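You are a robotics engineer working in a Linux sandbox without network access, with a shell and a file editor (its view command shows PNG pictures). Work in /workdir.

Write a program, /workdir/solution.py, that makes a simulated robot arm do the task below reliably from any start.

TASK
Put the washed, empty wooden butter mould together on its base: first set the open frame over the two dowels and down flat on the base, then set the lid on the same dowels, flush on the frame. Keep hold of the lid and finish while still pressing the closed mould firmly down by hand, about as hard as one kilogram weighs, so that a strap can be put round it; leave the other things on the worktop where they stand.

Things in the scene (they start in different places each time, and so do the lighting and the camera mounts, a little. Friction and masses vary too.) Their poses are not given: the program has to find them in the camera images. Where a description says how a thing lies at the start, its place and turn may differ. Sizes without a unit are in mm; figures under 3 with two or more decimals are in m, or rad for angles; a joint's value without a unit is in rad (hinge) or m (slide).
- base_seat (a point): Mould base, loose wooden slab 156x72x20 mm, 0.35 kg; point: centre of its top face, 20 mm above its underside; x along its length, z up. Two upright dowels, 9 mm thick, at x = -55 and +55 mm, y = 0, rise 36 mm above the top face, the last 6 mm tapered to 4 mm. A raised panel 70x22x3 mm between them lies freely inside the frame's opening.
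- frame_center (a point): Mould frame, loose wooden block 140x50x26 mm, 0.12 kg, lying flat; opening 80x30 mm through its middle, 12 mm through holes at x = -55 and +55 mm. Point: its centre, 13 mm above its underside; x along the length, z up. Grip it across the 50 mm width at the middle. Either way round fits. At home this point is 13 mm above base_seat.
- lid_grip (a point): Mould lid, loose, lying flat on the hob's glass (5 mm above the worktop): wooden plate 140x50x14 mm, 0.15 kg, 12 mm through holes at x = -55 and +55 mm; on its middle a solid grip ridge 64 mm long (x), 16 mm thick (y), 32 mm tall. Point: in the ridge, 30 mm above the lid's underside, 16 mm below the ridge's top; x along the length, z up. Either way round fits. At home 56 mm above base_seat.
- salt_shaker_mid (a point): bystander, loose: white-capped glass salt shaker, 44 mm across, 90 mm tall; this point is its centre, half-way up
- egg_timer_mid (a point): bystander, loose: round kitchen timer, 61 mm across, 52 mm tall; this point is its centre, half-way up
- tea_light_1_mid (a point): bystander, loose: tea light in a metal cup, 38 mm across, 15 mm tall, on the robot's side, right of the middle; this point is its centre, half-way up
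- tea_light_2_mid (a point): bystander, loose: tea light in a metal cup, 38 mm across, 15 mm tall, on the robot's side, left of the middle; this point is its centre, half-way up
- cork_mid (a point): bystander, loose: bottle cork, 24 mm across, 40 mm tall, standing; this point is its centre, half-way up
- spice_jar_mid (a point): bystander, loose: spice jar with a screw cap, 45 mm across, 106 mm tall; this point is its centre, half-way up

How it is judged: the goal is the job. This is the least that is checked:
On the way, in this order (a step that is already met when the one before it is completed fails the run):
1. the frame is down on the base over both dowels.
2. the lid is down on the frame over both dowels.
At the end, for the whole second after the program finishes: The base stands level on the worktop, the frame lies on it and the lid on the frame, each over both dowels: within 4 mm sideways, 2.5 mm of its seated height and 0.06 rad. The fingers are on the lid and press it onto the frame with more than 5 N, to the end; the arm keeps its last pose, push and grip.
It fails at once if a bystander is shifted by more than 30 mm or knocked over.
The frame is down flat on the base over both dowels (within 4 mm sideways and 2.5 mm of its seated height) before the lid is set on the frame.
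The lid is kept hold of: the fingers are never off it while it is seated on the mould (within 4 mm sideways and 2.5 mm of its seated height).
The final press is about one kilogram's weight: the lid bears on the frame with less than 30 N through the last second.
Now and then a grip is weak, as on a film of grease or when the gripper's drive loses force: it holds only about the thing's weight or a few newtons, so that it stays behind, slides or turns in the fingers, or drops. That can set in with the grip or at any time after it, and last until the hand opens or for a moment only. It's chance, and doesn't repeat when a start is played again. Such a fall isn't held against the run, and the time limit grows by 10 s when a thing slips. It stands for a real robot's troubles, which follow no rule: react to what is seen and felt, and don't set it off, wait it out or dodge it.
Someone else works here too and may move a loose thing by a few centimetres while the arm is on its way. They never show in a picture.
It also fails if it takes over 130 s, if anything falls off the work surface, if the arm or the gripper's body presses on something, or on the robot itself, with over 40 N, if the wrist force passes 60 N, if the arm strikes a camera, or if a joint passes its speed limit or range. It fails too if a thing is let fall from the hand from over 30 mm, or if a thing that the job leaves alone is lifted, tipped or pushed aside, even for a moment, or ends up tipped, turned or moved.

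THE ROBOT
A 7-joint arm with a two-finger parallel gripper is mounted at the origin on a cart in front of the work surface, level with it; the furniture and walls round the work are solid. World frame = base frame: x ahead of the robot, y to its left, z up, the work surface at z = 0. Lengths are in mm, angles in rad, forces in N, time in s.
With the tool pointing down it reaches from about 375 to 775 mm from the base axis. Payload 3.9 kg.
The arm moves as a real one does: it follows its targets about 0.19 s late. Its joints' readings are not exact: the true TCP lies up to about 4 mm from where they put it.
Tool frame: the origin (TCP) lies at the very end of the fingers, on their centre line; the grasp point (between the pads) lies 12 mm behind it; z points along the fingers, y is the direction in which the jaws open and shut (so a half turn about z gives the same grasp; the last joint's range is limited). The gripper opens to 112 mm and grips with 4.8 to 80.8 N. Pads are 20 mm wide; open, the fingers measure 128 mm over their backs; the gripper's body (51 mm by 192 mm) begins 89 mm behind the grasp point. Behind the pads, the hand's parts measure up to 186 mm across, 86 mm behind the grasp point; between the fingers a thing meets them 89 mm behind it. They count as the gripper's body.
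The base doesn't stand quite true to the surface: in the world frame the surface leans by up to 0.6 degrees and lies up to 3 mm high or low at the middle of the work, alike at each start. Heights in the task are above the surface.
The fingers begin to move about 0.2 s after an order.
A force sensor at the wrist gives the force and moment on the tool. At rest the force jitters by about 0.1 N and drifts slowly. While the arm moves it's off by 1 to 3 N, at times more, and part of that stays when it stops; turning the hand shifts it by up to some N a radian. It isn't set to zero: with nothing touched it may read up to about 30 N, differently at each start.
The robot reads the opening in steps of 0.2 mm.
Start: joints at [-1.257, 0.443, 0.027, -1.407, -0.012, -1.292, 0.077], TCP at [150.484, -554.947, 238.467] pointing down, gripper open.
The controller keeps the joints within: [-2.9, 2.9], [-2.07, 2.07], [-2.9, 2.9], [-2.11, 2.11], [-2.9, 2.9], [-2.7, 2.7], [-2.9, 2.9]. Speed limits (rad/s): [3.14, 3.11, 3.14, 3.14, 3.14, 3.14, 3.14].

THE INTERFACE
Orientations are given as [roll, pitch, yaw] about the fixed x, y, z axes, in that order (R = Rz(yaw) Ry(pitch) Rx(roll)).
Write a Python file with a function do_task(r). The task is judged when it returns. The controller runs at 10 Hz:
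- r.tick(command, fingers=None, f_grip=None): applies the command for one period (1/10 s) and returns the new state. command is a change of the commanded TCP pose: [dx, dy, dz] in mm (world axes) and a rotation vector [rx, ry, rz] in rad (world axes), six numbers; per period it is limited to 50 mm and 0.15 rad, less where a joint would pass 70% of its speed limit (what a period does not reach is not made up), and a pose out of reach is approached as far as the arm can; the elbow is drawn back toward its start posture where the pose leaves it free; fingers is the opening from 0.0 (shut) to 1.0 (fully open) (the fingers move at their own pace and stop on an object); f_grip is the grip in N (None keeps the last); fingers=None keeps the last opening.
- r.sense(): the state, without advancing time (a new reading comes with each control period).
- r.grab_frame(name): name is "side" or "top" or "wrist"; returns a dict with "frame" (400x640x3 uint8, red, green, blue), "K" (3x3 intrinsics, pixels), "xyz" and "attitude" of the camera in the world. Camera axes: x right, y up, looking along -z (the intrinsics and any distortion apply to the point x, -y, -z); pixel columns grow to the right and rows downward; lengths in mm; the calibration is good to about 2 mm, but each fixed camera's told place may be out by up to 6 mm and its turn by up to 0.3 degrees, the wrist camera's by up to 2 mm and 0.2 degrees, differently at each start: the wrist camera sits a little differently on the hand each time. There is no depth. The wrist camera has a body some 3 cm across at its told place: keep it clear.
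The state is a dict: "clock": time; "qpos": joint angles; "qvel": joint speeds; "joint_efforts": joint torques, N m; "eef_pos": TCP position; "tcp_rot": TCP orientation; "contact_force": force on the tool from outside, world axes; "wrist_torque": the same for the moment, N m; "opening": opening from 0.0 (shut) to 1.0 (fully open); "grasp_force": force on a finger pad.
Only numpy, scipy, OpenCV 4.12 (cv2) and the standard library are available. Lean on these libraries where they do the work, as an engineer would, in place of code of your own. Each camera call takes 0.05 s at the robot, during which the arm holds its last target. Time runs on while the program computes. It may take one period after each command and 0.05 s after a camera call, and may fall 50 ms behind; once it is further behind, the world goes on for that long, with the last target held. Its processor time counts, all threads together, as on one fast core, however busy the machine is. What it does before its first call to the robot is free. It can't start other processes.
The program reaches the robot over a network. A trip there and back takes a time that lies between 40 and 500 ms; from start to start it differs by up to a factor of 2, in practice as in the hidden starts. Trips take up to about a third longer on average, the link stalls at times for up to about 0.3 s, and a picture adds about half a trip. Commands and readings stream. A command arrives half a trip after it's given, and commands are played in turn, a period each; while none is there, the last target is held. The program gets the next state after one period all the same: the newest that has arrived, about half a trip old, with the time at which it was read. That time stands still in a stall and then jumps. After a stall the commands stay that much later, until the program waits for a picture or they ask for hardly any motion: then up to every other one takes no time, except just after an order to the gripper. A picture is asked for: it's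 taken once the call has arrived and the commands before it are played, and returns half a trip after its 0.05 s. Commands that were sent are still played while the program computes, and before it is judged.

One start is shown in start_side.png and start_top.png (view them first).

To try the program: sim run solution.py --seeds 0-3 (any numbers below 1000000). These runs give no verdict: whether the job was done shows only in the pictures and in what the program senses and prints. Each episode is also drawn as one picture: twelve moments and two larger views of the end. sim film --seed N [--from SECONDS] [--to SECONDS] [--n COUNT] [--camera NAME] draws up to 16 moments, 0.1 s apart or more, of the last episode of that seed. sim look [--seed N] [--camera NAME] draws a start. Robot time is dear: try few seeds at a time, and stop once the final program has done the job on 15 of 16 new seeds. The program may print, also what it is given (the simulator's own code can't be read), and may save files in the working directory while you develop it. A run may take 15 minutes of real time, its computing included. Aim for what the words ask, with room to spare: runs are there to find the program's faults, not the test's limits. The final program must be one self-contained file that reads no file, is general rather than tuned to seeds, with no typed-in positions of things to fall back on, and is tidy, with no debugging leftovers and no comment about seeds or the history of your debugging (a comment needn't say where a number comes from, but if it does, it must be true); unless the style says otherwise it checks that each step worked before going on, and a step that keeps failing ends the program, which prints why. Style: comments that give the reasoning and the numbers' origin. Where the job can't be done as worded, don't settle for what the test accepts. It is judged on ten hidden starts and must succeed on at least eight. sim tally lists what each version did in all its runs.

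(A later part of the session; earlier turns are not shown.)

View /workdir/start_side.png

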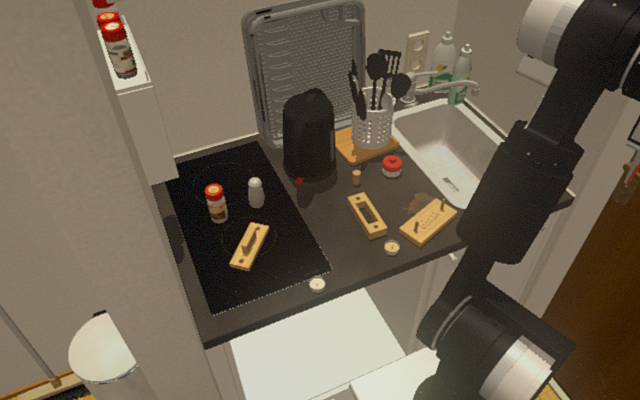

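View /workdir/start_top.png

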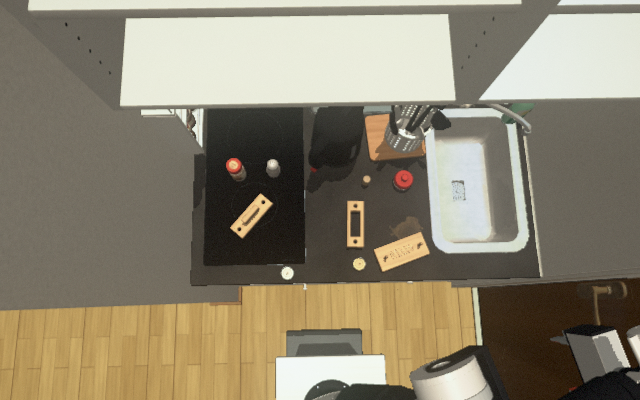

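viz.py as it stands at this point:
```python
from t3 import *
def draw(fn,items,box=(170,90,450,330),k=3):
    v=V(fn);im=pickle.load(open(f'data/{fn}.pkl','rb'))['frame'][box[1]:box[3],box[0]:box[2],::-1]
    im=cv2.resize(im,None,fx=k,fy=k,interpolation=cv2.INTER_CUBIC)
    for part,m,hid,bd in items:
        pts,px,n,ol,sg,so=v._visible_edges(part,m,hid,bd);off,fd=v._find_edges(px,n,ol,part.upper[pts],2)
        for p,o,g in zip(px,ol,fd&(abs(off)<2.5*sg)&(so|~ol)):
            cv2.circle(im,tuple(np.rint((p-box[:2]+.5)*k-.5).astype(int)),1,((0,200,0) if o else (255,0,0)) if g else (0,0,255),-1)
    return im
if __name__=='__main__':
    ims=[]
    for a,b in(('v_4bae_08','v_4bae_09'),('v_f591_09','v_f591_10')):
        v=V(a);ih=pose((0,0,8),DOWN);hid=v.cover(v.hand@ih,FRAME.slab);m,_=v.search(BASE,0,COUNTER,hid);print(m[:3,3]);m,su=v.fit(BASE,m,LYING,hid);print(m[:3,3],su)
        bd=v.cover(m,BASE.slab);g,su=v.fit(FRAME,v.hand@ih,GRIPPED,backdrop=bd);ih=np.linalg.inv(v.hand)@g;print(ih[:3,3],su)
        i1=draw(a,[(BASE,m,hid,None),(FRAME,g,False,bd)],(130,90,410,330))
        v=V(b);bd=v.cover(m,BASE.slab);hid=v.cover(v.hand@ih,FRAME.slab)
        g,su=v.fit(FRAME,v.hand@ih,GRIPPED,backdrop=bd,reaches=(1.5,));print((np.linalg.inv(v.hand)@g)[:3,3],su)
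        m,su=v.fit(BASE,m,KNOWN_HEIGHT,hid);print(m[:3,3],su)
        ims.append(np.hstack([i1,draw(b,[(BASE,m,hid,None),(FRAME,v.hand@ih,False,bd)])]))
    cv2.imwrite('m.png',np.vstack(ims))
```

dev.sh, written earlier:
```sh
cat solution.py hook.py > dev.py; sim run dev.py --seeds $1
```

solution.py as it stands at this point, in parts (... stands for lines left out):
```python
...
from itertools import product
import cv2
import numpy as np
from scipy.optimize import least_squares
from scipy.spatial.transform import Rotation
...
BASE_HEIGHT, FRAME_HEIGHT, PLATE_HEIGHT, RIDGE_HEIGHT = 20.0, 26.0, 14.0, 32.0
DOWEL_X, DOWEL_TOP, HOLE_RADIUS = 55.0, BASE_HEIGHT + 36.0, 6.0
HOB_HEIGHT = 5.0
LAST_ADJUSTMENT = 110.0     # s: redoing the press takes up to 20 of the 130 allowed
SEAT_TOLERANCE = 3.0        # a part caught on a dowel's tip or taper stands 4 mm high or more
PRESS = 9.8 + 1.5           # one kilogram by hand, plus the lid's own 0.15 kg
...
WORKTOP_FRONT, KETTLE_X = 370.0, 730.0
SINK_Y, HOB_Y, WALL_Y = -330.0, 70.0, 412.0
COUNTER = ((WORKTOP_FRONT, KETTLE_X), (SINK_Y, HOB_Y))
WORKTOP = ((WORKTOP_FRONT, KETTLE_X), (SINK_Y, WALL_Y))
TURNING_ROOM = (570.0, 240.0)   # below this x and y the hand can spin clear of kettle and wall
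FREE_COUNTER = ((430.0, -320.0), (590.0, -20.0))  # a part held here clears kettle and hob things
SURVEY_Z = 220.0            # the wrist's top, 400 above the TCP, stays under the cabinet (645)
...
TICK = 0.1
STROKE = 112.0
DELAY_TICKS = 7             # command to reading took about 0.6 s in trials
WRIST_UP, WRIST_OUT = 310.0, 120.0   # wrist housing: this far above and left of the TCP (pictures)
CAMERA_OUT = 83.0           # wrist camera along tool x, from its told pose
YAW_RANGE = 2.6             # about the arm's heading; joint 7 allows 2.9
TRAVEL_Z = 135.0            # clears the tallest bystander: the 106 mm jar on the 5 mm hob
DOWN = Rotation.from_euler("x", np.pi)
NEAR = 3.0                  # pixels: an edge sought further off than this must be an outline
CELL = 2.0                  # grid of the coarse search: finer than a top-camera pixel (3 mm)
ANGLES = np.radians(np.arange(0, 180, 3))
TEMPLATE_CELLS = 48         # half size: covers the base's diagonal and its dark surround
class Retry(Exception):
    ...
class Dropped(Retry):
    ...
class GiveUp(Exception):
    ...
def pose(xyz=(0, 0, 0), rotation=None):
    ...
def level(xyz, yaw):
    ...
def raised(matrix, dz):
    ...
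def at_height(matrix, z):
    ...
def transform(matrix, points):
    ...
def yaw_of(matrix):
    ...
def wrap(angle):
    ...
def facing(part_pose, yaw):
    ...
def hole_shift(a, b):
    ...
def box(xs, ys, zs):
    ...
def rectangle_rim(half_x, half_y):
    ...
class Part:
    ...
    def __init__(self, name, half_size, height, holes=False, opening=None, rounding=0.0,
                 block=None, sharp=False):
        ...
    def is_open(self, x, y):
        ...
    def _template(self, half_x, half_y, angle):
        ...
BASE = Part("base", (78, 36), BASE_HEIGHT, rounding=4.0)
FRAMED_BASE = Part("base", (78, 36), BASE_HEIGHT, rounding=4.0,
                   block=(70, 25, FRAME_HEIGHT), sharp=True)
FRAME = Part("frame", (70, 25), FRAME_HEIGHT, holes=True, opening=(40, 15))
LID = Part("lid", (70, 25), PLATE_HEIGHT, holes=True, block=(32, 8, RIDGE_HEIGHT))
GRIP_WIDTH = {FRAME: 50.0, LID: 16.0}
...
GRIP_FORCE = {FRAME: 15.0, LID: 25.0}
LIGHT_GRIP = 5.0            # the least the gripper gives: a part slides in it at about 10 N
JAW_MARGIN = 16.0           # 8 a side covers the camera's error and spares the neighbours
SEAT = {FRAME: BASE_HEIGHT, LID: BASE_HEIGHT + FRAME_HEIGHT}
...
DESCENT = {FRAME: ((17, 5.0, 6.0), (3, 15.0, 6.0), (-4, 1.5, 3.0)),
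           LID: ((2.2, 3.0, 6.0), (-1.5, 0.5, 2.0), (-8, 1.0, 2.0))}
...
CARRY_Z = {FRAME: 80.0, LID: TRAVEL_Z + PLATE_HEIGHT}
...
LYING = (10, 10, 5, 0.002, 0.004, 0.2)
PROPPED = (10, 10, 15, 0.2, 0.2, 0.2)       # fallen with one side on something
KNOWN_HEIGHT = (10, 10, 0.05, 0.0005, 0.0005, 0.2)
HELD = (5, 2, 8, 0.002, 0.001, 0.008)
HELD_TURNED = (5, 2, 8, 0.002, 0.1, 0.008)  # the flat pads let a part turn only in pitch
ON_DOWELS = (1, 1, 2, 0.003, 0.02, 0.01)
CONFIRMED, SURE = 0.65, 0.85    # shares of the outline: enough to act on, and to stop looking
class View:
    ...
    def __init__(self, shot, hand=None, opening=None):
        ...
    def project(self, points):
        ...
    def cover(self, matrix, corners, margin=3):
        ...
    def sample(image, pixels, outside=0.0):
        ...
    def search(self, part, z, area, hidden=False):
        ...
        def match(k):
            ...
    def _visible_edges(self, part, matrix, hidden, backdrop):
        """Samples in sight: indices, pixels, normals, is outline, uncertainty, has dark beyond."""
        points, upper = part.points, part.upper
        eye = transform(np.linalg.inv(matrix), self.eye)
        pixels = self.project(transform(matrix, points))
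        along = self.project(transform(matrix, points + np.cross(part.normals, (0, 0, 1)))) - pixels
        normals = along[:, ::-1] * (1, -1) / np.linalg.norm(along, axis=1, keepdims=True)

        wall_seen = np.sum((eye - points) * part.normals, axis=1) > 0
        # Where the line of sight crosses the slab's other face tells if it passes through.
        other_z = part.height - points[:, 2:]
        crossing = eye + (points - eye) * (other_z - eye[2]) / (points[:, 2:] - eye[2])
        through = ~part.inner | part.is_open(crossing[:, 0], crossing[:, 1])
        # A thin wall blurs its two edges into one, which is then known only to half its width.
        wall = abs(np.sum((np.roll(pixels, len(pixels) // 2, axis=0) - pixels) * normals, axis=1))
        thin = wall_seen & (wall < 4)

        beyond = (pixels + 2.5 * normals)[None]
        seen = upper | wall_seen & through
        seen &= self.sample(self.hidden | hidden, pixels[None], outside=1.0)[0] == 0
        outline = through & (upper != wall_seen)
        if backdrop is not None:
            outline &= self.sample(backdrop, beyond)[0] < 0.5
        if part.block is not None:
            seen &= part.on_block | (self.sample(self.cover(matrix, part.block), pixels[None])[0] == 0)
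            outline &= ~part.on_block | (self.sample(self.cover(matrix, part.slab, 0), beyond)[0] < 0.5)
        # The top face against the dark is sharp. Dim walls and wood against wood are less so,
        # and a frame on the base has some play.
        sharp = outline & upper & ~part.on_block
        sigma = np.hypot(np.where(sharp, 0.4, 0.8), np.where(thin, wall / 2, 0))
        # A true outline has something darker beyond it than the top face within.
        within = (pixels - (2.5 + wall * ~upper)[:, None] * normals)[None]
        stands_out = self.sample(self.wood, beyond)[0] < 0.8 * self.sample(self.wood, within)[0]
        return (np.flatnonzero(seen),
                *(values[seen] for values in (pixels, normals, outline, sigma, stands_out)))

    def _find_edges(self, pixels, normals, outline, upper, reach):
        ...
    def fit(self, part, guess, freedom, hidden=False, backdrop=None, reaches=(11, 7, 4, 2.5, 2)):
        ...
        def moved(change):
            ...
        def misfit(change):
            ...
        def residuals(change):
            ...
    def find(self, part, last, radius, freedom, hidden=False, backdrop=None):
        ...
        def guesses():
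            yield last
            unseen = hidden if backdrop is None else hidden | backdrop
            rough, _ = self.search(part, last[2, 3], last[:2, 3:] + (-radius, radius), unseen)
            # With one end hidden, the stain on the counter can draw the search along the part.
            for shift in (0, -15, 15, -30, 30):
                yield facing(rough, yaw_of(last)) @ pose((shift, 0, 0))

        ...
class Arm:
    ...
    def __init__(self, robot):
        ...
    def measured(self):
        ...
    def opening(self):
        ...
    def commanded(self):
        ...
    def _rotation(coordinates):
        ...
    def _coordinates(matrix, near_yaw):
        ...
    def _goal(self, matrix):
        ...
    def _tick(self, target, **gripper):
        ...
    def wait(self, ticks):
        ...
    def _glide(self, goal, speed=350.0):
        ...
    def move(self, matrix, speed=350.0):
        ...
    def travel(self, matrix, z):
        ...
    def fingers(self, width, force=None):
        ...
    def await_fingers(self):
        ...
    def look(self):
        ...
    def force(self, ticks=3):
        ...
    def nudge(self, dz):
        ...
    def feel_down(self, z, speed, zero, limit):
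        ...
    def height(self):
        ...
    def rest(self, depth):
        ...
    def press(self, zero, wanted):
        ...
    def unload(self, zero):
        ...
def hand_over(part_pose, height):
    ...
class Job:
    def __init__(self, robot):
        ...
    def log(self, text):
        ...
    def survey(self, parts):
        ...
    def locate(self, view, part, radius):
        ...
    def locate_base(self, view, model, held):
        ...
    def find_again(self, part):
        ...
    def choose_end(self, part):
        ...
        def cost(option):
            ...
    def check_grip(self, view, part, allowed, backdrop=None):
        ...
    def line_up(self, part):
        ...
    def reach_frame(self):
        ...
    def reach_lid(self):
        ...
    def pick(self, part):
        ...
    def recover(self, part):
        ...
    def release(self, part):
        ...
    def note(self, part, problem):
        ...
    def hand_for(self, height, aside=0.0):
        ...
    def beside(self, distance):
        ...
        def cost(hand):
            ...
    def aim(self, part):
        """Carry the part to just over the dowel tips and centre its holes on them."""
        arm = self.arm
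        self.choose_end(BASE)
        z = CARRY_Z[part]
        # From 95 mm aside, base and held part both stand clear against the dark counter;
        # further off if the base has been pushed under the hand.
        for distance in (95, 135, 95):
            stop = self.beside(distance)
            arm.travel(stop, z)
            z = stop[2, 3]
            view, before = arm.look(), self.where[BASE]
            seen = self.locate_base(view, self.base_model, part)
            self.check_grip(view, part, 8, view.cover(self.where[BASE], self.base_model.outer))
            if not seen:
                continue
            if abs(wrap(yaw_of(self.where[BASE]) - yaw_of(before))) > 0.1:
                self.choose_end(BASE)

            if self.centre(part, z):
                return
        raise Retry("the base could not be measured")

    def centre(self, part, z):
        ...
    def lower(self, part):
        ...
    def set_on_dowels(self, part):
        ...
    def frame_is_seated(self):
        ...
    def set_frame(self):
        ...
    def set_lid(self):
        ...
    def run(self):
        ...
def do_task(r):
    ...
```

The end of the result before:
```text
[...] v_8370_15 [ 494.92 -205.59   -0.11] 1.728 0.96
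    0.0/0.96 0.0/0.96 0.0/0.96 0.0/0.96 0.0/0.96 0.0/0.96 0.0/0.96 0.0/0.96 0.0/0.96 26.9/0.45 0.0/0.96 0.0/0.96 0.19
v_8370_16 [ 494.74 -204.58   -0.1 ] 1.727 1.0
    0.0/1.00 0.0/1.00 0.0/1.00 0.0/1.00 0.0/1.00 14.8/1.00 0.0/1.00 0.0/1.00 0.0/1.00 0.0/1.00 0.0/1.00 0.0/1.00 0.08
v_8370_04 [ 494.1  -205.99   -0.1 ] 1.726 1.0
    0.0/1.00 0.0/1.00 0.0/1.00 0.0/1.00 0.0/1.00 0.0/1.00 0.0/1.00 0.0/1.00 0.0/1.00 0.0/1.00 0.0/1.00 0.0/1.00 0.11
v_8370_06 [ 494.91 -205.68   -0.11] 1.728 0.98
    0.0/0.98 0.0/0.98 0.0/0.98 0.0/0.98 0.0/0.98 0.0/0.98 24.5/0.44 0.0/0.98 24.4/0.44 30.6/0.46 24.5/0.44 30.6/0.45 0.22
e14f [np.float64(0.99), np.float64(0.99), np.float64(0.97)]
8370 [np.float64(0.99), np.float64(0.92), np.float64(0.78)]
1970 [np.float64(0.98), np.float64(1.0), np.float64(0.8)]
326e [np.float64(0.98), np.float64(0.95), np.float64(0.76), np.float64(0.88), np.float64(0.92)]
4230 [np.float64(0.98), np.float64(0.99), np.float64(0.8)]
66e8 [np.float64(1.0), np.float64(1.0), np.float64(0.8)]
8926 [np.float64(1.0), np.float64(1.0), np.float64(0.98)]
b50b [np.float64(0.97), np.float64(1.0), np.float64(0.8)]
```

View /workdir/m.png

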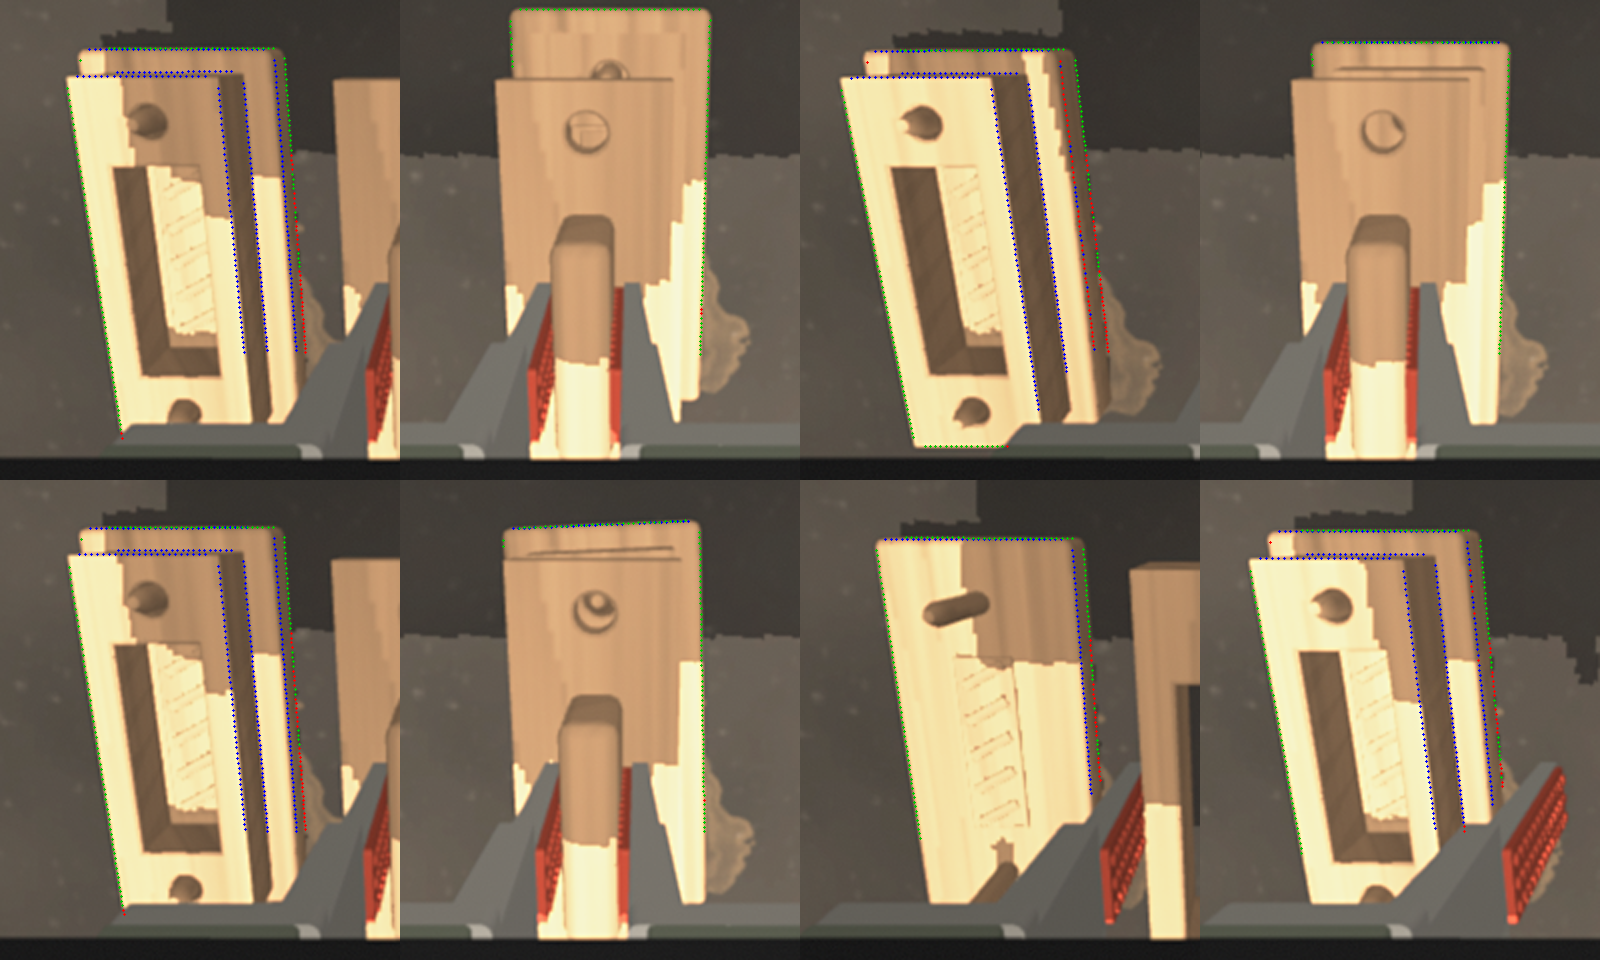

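```bash
cd /workdir; python3 - <<'E'
s=open('solution.py').read()
def rep(a,b):
    global s
    assert s.count(a)==1,a
    s=s.replace(a,b)
rep("""        stands_out = self.sample(self.wood, beyond)[0] < 0.8 * self.sample(self.wood, within)[0]
""","""        stands_out = self.sample(self.wood, beyond)[0] < 0.8 * self.sample(self.wood, within)[0]
        stands_out |= part.inner            # too little shows through a hole to tell
""")
open('solution.py','w').write(s)
E
cat > t7.py <<'E'
from viz import *
for fn in ('v_8370_11','v_8370_13','v_8370_15','v_8370_06'):
    v=V(fn);hid=v.cover(v.hand@pose((.6,-.6,14.7),DOWN),LID.outer) if fn[-1]!='6' else False
    m=level((494.9,-205.5,-.1),1.728)
    for d in (0,10,21):
        r,s=v.search(FRAMED_BASE,0,m[:2,3:]+d+(-80,80),hid);e=np.linalg.inv(m)@facing(r,1.7);f,su=v.fit(FRAMED_BASE,facing(r,1.7),KNOWN_HEIGHT,hid);f=np.linalg.inv(m)@f;print(fn,e[:2,3],round(yaw_of(e),3),round(s,2),f[:2,3],round(yaw_of(f),3),su)
E
python3 t7.py
```

```text
v_8370_11 [ 3.13 19.75] -0.0 0.47 [-0.   26.79] 0.006 0.45454545454545453
v_8370_11 [ 3.13 19.75] -0.0 0.47 [-0.   26.79] 0.006 0.45454545454545453
v_8370_11 [ 0.01 19.24] -0.0 0.48 [-0.01 26.79] 0.006 0.45454545454545453
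v_8370_13 [-0.82 20.38] -0.0 0.48 [-0.56  7.76] 0.0 0.4772727272727273
v_8370_13 [-0.82 20.38] -0.0 0.48 [-0.56  7.76] 0.0 0.4772727272727273
v_8370_13 [ 0.01 19.24] -0.0 0.48 [-0.57  7.77] 0.001 0.48484848484848486
v_8370_15 [0.31 1.98] -0.052 0.47 [-0.09 -0.05] -0.0 0.9621212121212122
v_8370_15 [0.31 1.98] -0.052 0.47 [-0.09 -0.05] -0.0 0.9621212121212122
v_8370_15 [1.46 2.81] -0.052 0.48 [-0.09 -0.05] -0.0 0.9621212121212122
v_8370_06 [ 1.16 20.07] -0.0 0.44 [-0.36 30.56] 0.007 0.4566929133858268
v_8370_06 [ 1.16 20.07] -0.0 0.44 [-0.36 30.56] 0.007 0.4566929133858268
v_8370_06 [ 0.01 19.24] -0.0 0.44 [-0.34 24.3 ] 0.009 0.44
```

```bash
cd /workdir; python3 - <<'E'
s=open('solution.py').read()
def rep(a,b):
    global s
    assert s.count(a)==1,a
    s=s.replace(a,b)
rep("""            # With one end hidden, the stain on the counter can draw the search along the part.
            for shift in (0, -15, 15, -30, 30):
                yield facing(rough, yaw_of(last)) @ pose((shift, 0, 0))""","""            # The stain on the counter can draw the search along a part, dark walls across it.
            for shift in ((0, 0), (-15, 0), (15, 0), (0, -18), (0, 18), (-30, 0), (30, 0)):
                yield facing(rough, yaw_of(last)) @ pose((*shift, 0))""")
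rep("seen = self.locate_base(view, self.base_model, part)","self.locate_base(view, self.base_model, part)")
rep("""            if not seen:
                continue
""","")
open('solution.py','w').write(s)
E
python3 t6.py; mkdir -p old; mv data/v_* old/; bash dev.sh 21,30-36
```

```text
v_8370_11 [ 494.96 -205.35   -0.11] 1.728 0.95
    0.0/0.95 0.0/0.95 0.0/0.95 0.0/0.95 0.0/0.95 0.0/0.95 0.0/0.95 0.0/0.95 0.0/0.95 0.0/0.95 0.0/0.95 0.0/0.95 0.33
v_8370_12 [ 494.66 -204.56   -0.1 ] 1.727 0.97
    0.0/0.97 0.0/0.97 0.0/0.97 0.0/0.97 0.0/0.97 0.0/0.97 0.0/0.96 0.0/0.97 0.0/0.99 0.0/0.97 0.0/0.97 0.0/0.97 0.18
v_8370_13 [ 495.12 -206.03   -0.1 ] 1.729 0.83
    0.0/0.84 0.0/0.83 0.0/0.83 0.0/0.83 0.0/0.83 0.0/0.83 0.0/0.83 0.0/0.83 0.0/0.83 0.0/0.83 0.0/0.82 0.0/0.83 0.64
v_8370_14 [ 494.79 -204.44   -0.1 ] 1.728 1.0
    0.0/1.00 0.0/1.00 0.0/1.00 0.0/1.00 0.0/1.00 0.0/1.00 0.0/1.00 0.0/1.00 0.0/1.00 0.0/1.00 0.0/1.00 0.0/1.00 0.1
v_8370_15 [ 494.92 -205.59   -0.11] 1.728 0.96
    0.0/0.96 0.0/0.96 0.0/0.96 0.0/0.96 0.0/0.96 0.0/0.96 0.0/0.96 0.0/0.96 0.0/0.96 0.0/0.96 0.0/0.96 0.0/0.96 0.19
v_8370_16 [ 494.74 -204.58   -0.1 ] 1.727 1.0
    0.0/1.00 0.0/1.00 0.0/1.00 0.0/1.00 0.0/1.00 14.8/1.00 0.0/1.00 0.0/1.00 0.0/1.00 0.0/1.00 0.0/1.00 0.0/1.00 0.08
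v_8370_04 [ 494.1  -205.99   -0.1 ] 1.726 1.0
    0.0/1.00 0.0/1.00 0.0/1.00 0.0/1.00 0.0/1.00 0.0/1.00 0.0/1.00 0.0/1.00 0.0/1.00 0.0/1.00 0.0/1.00 0.0/1.00 0.11
v_8370_06 [ 494.91 -205.68   -0.11] 1.728 0.98
    0.0/0.98 0.0/0.98 0.0/0.98 0.0/0.98 0.0/0.98 0.0/0.98 0.0/0.98 0.0/0.98 0.0/0.98 0.0/0.98 0.0/0.98 0.0/0.98 0.2
e14f [np.float64(0.99), np.float64(1.0), np.float64(0.97)]
8370 [np.float64(1.0), np.float64(0.92), np.float64(0.98)]
1970 [np.float64(1.0), np.float64(1.0), np.float64(1.0)]
326e [np.float64(0.99), np.float64(0.95), np.float64(0.79), np.float64(0.88), np.float64(0.92)]
4230 [np.float64(1.0), np.float64(0.99), np.float64(0.99)]
66e8 [np.float64(1.0), np.float64(1.0), np.float64(0.98)]
8926 [np.float64(1.0), np.float64(1.0), np.float64(0.98)]
b50b [np.float64(0.97), np.float64(1.0), np.float64(1.0)]
seed 21: ran (71.18 s, 0.08 s of it while the program computed)
  peaks (forces smoothed over 0.04 s; joint_speed as a share of its limit): {'wrist_N': 13.07, 'joint_speed': 0.42}
  printed:
    ID 8370
          ly frame [562.7 -33.7   1. ] 0.461  1.0
          ly frame [563.  -33.5   1.7] 0.461  0.93
          held frame [-0.5 -0.6  7.1] 0.001 -0.0 0.98
          held frame [-0.5 -0.7  8.9] 0.001 -0.002 0.85
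          contact -2.0 t 27.1
      30.4 s  the frame is in place
          ly lid [572.7 200.7   9.7] 2.877  0.97
          ly lid [573.3 200.4   7.4] 2.873  1.0
          held lid [ 0.4 -0.5 12.9] 0.001 -0.002 1.0
          held lid [ 0.6 -0.7 14.7] 0.001 -0.002 1.0
          contact -2.01 t 64.1
      67.6 s  the lid bears on the frame with 14.0 N, -2.1 mm off its expected height
      67.6 s  the lid is in place
          after [-0.4 -0.2 -0.1 -0.2 -0.1]
seed 30: ran (101.36 s, 0.28 s of it while the program computed)
  peaks (forces smoothed over 0.04 s; joint_speed as a share of its limit): {'wrist_N': 40.99, 'joint_speed': 0.23}
  printed:
    ID 0caa
          ly frame [508.5 -79.3   0.1] -0.707  0.98
          ly frame [508.3 -79.3  -1. ] -0.707  1.0
          held frame [-0.1 -0.8  6.9] -0.0 -0.001 1.0
          held frame [ 0.1 -0.8  7.3] -0.0 -0.001 0.81
          contact -0.55 t 25.1
          kh base [ 429.7 -196.3   -1.6] -1.579  0.9
      28.5 s  the frame is in place
          ly lid [529.8 200.8 -13.6] -0.643  0.1
          ly lid [539.6 197.2   6.8] -0.726  1.0
          ly lid [539.4 197.7   4.7] -0.728  1.0
          held lid [-0.5 -0.7 14.1] 0.001 -0.002 1.0
          turn lid [-0.2 -0.8 15.3] 0.005 -0.002 0.66
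          held lid [-0.1 -0.8 15.4] 0.001 -0.003 0.67
          contact 0.38 t 55.5
      97.8 s  the lid bears on the frame with 15.9 N, +0.2 mm off its expected height
      97.8 s  the lid is in place
          after [-0.  -0.1 -0.  -0.  -0.1]
seed 31: ran (86.54 s, 0.14 s of it while the program computed)
  peaks (forces smoothed over 0.04 s; joint_speed as a share of its limit): {'wrist_N': 28.33, 'joint_speed': 0.38}; upsets: ['mould_frame was moved 18 mm at 3.7 s']
  printed:
    ID 7cb6
          ly frame [ 608.3 -142.6    1. ] -1.97  0.2
          ly frame [ 616.2 -123.7    1.6] -1.969  1.0
          ly frame [ 616.8 -123.7    0.7] -1.969  1.0
          held frame [-0.2  0.8  7.2] 0.0 0.0 1.0
          held frame [-0.3  0.8  7.5] 0.001 0.001 0.9
          contact -1.16 t 27.7
      31.1 s  the frame is in place
          ly lid [596.2 243.5   9.7] 0.492  0.89
          ly lid [595.3 243.6   7.2] 0.49  0.96
          held lid [-0.2  0.7 12.5] 0.001 0.004 1.0
          held lid [-0.2  0.8 13.9] 0.001 0.003 1.0
          contact 0.83 t 59.0
      82.9 s  the lid bears on the frame with 12.7 N, +0.7 mm off its expected height
      82.9 s  the lid is in place
          after [ 0.2 -0.1  0.1  0.  -0.1]
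seed 32: ran (79.2 s, 0.16 s of it while the program computed)
  peaks (forces smoothed over 0.04 s; joint_speed as a share of its limit): {'wrist_N': 13.53, 'joint_speed': 0.55}
  printed:
    ID 0dd3
          ly frame [583.9 -17.4   1.1] -0.465  1.0
          ly frame [584.2 -17.7   1.2] -0.465  1.0
          held frame [ 0.2 -1.1  6.8] -0.0 0.002 1.0
          held frame [ 0.2 -1.1  7.5] -0.0 0.001 0.81
          contact -0.89 t 26.3
      29.7 s  the frame is in place
          ly lid [626.1 186.2   9.1] -1.066  0.9
          ly lid [625.8 186.4   7.3] -1.065  0.98
          held lid [-0.1 -1.  25.5] 0.001 0.003 1.0
      42.8 s  lid: the lid has slipped in the fingers
          ly lid [630.1 188.    8.3] -1.066  0.95
          ly lid [630.1 188.2   7.1] -1.068  0.98
          held lid [-0.2 -1.1 12.5] 0.0 0.002 1.0
          held lid [-0.4 -1.3 13.8] 0.0 0.004 0.88
          contact 0.3 t 71.3
      75.6 s  the lid bears on the frame with 10.1 N, +0.0 mm off its expected height
      75.6 s  the lid is in place
          after [-0.3 -0.5 -0.4 -0.8 -0.9]
seed 33: ran (79.72 s, 0.26 s of it while the program computed)
  peaks (forces smoothed over 0.04 s; joint_speed as a share of its limit): {'wrist_N': 41.45, 'joint_speed': 0.36}; upsets: ['mould_frame was moved 18 mm at 3.8 s']
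  printed:
    ID ebe1
          ly frame [ 543.8 -180.7   -0.5] -1.993  0.13
          ly frame [ 560.4 -188.3    0.6] -1.965  1.0
          ly frame [ 560.4 -188.4    0. ] -1.965  0.99
          held frame [-0.9 -0.6  7.6] 0.001 -0.0 1.0
          held frame [-0.9 -0.6  7.7] 0.001 -0.0 0.99
          contact -1.11 t 27.0
      30.9 s  the frame is in place
          ly lid [563.5 213.8   7.8] -1.47  0.9
          ly lid [563.4 214.4   5.9] -1.469  1.0
          held lid [-0.6 -0.6 13.6] -0.0 0.0 1.0
          held lid [-0.6 -0.7 14.3] -0.0 0.001 1.0
          contact 0.9 t 59.4
      75.9 s  the lid bears on the frame with 12.7 N, +0.8 mm off its expected height
      75.9 s  the lid is in place
          after [4.  5.5 6.3 7.  7.9]
seed 34: ran (66.89 s, 0.38 s of it while the program computed)
  peaks (forces smoothed over 0.04 s; joint_speed as a share of its limit): {'wrist_N': 15.7, 'joint_speed': 0.34}
  printed:
    ID 2ff8
          ly frame [629.3 -59.8   1.7] -1.976  0.19
          ly frame [637.5 -40.8   1.8] -1.976  1.0
          ly frame [637.9 -40.9   0.7] -1.976  1.0
          held frame [-4.2 -1.5  6.6] 0.005 -0.001 1.0
          kh base [ 614.4 -219.6    0.7] -2.794  0.0
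          kh base [ 609.9 -221.2    0.7] -2.794  0.0
          held frame [-4.2 -1.5  6.4] 0.005 -0.001 1.0
          contact 0.54 t 27.1
      30.5 s  the frame is in place
          ly lid [499.5 274.5   7.6] -1.591  0.95
          ly lid [499.8 275.    6.3] -1.592  1.0
          held lid [-0.4 -1.4 12.9] -0.001 -0.001 1.0
          turn lid [-0.2 -1.5 14.7] -0.008 -0.0 0.69
          held lid [-0.3 -1.5 14.5] -0.001 -0.001 0.71
          contact -0.01 t 60.3
      63.3 s  the lid bears on the frame with 9.7 N, -0.3 mm off its expected height
      63.3 s  the lid is in place
          after [-0.2 -0.8 -0.8 -0.8 -0.7]
seed 35: ran (68.82 s, 0.17 s of it while the program computed)
  peaks (forces smoothed over 0.04 s; joint_speed as a share of its limit): {'wrist_N': 16.0, 'joint_speed': 0.32}; upsets: ['mould_frame was moved 22 mm at 3.5 s']
  printed:
    ID df31
          ly frame [ 536.3 -143.5    0.7] -1.47  0.2
          ly frame [ 538.4 -163.6   -0.6] -1.471  1.0
          ly frame [ 538.1 -164.    -1.2] -1.471  1.0
          held frame [ 0.  -0.5  7.8] 0.0 0.001 1.0
          turn frame [-0.3 -0.4  7.4] 0.011 -0.001 0.8
          held frame [-0.  -0.5  7.8] 0.001 0.0 0.8
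          contact -0.73 t 27.9
      31.6 s  the frame is in place
          ly lid [525.6 278.1   5.4] 1.069  1.0
          ly lid [525.8 278.1   4.9] 1.067  1.0
          held lid [-0.  -0.6 18.9] 0.001 -0.002 1.0
          held lid [-0.2 -0.6 21. ] 0.001 -0.003 1.0
          contact 0.25 t 60.8
      65.0 s  the lid bears on the frame with 11.1 N, +0.0 mm off its expected height
      65.0 s  the lid is in place
          after [0.1 0.1 3.1 5.5 5.7]
seed 36: ran (62.41 s, 0.26 s of it while the program computed)
  peaks (forces smoothed over 0.04 s; joint_speed as a share of its limit): {'wrist_N': 11.97, 'joint_speed': 0.33}
  printed:
    ID e920
          ly frame [560.5 -93.6  -0.8] -0.222  1.0
          ly frame [560.5 -93.7  -1. ] -0.222  1.0
          held frame [0.2 0.  6.8] -0.0 -0.001 1.0
          kh base [ 507.  -194.4   -1. ] -0.172  0.0
          held frame [ 0.1 -0.   6.8] -0.0 -0.002 1.0
          contact 0.14 t 25.2
      28.6 s  the frame is in place
          ly lid [570.4 149.    6.6] -0.627  0.95
          ly lid [570.3 149.3   5.9] -0.632  0.96
          held lid [-0.6 -0.  14. ] 0.001 -0.001 1.0
          held lid [-0.7 -0.1 14.9] 0.001 -0.001 1.0
          contact 0.45 t 56.4
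      58.8 s  the lid bears on the frame with 10.3 N, +0.4 mm off its expected height
      58.8 s  the lid is in place
          after [-0.  -0.1 -0.1 -0.1 -0.3]
seed 21 drawn, picture: /workdir/pics/film_35_21.png
seed 30 drawn, picture: /workdir/pics/film_35_30.png
seed 31 drawn, picture: /workdir/pics/film_35_31.png
seed 32 drawn, picture: /workdir/pics/film_35_32.png
seed 33 drawn, picture: /workdir/pics/film_35_33.png
seed 34 drawn, picture: /workdir/pics/film_35_34.png
seed 35 drawn, picture: /workdir/pics/film_35_35.png
seed 36 drawn, picture: /workdir/pics/film_35_36.png
8 run
```

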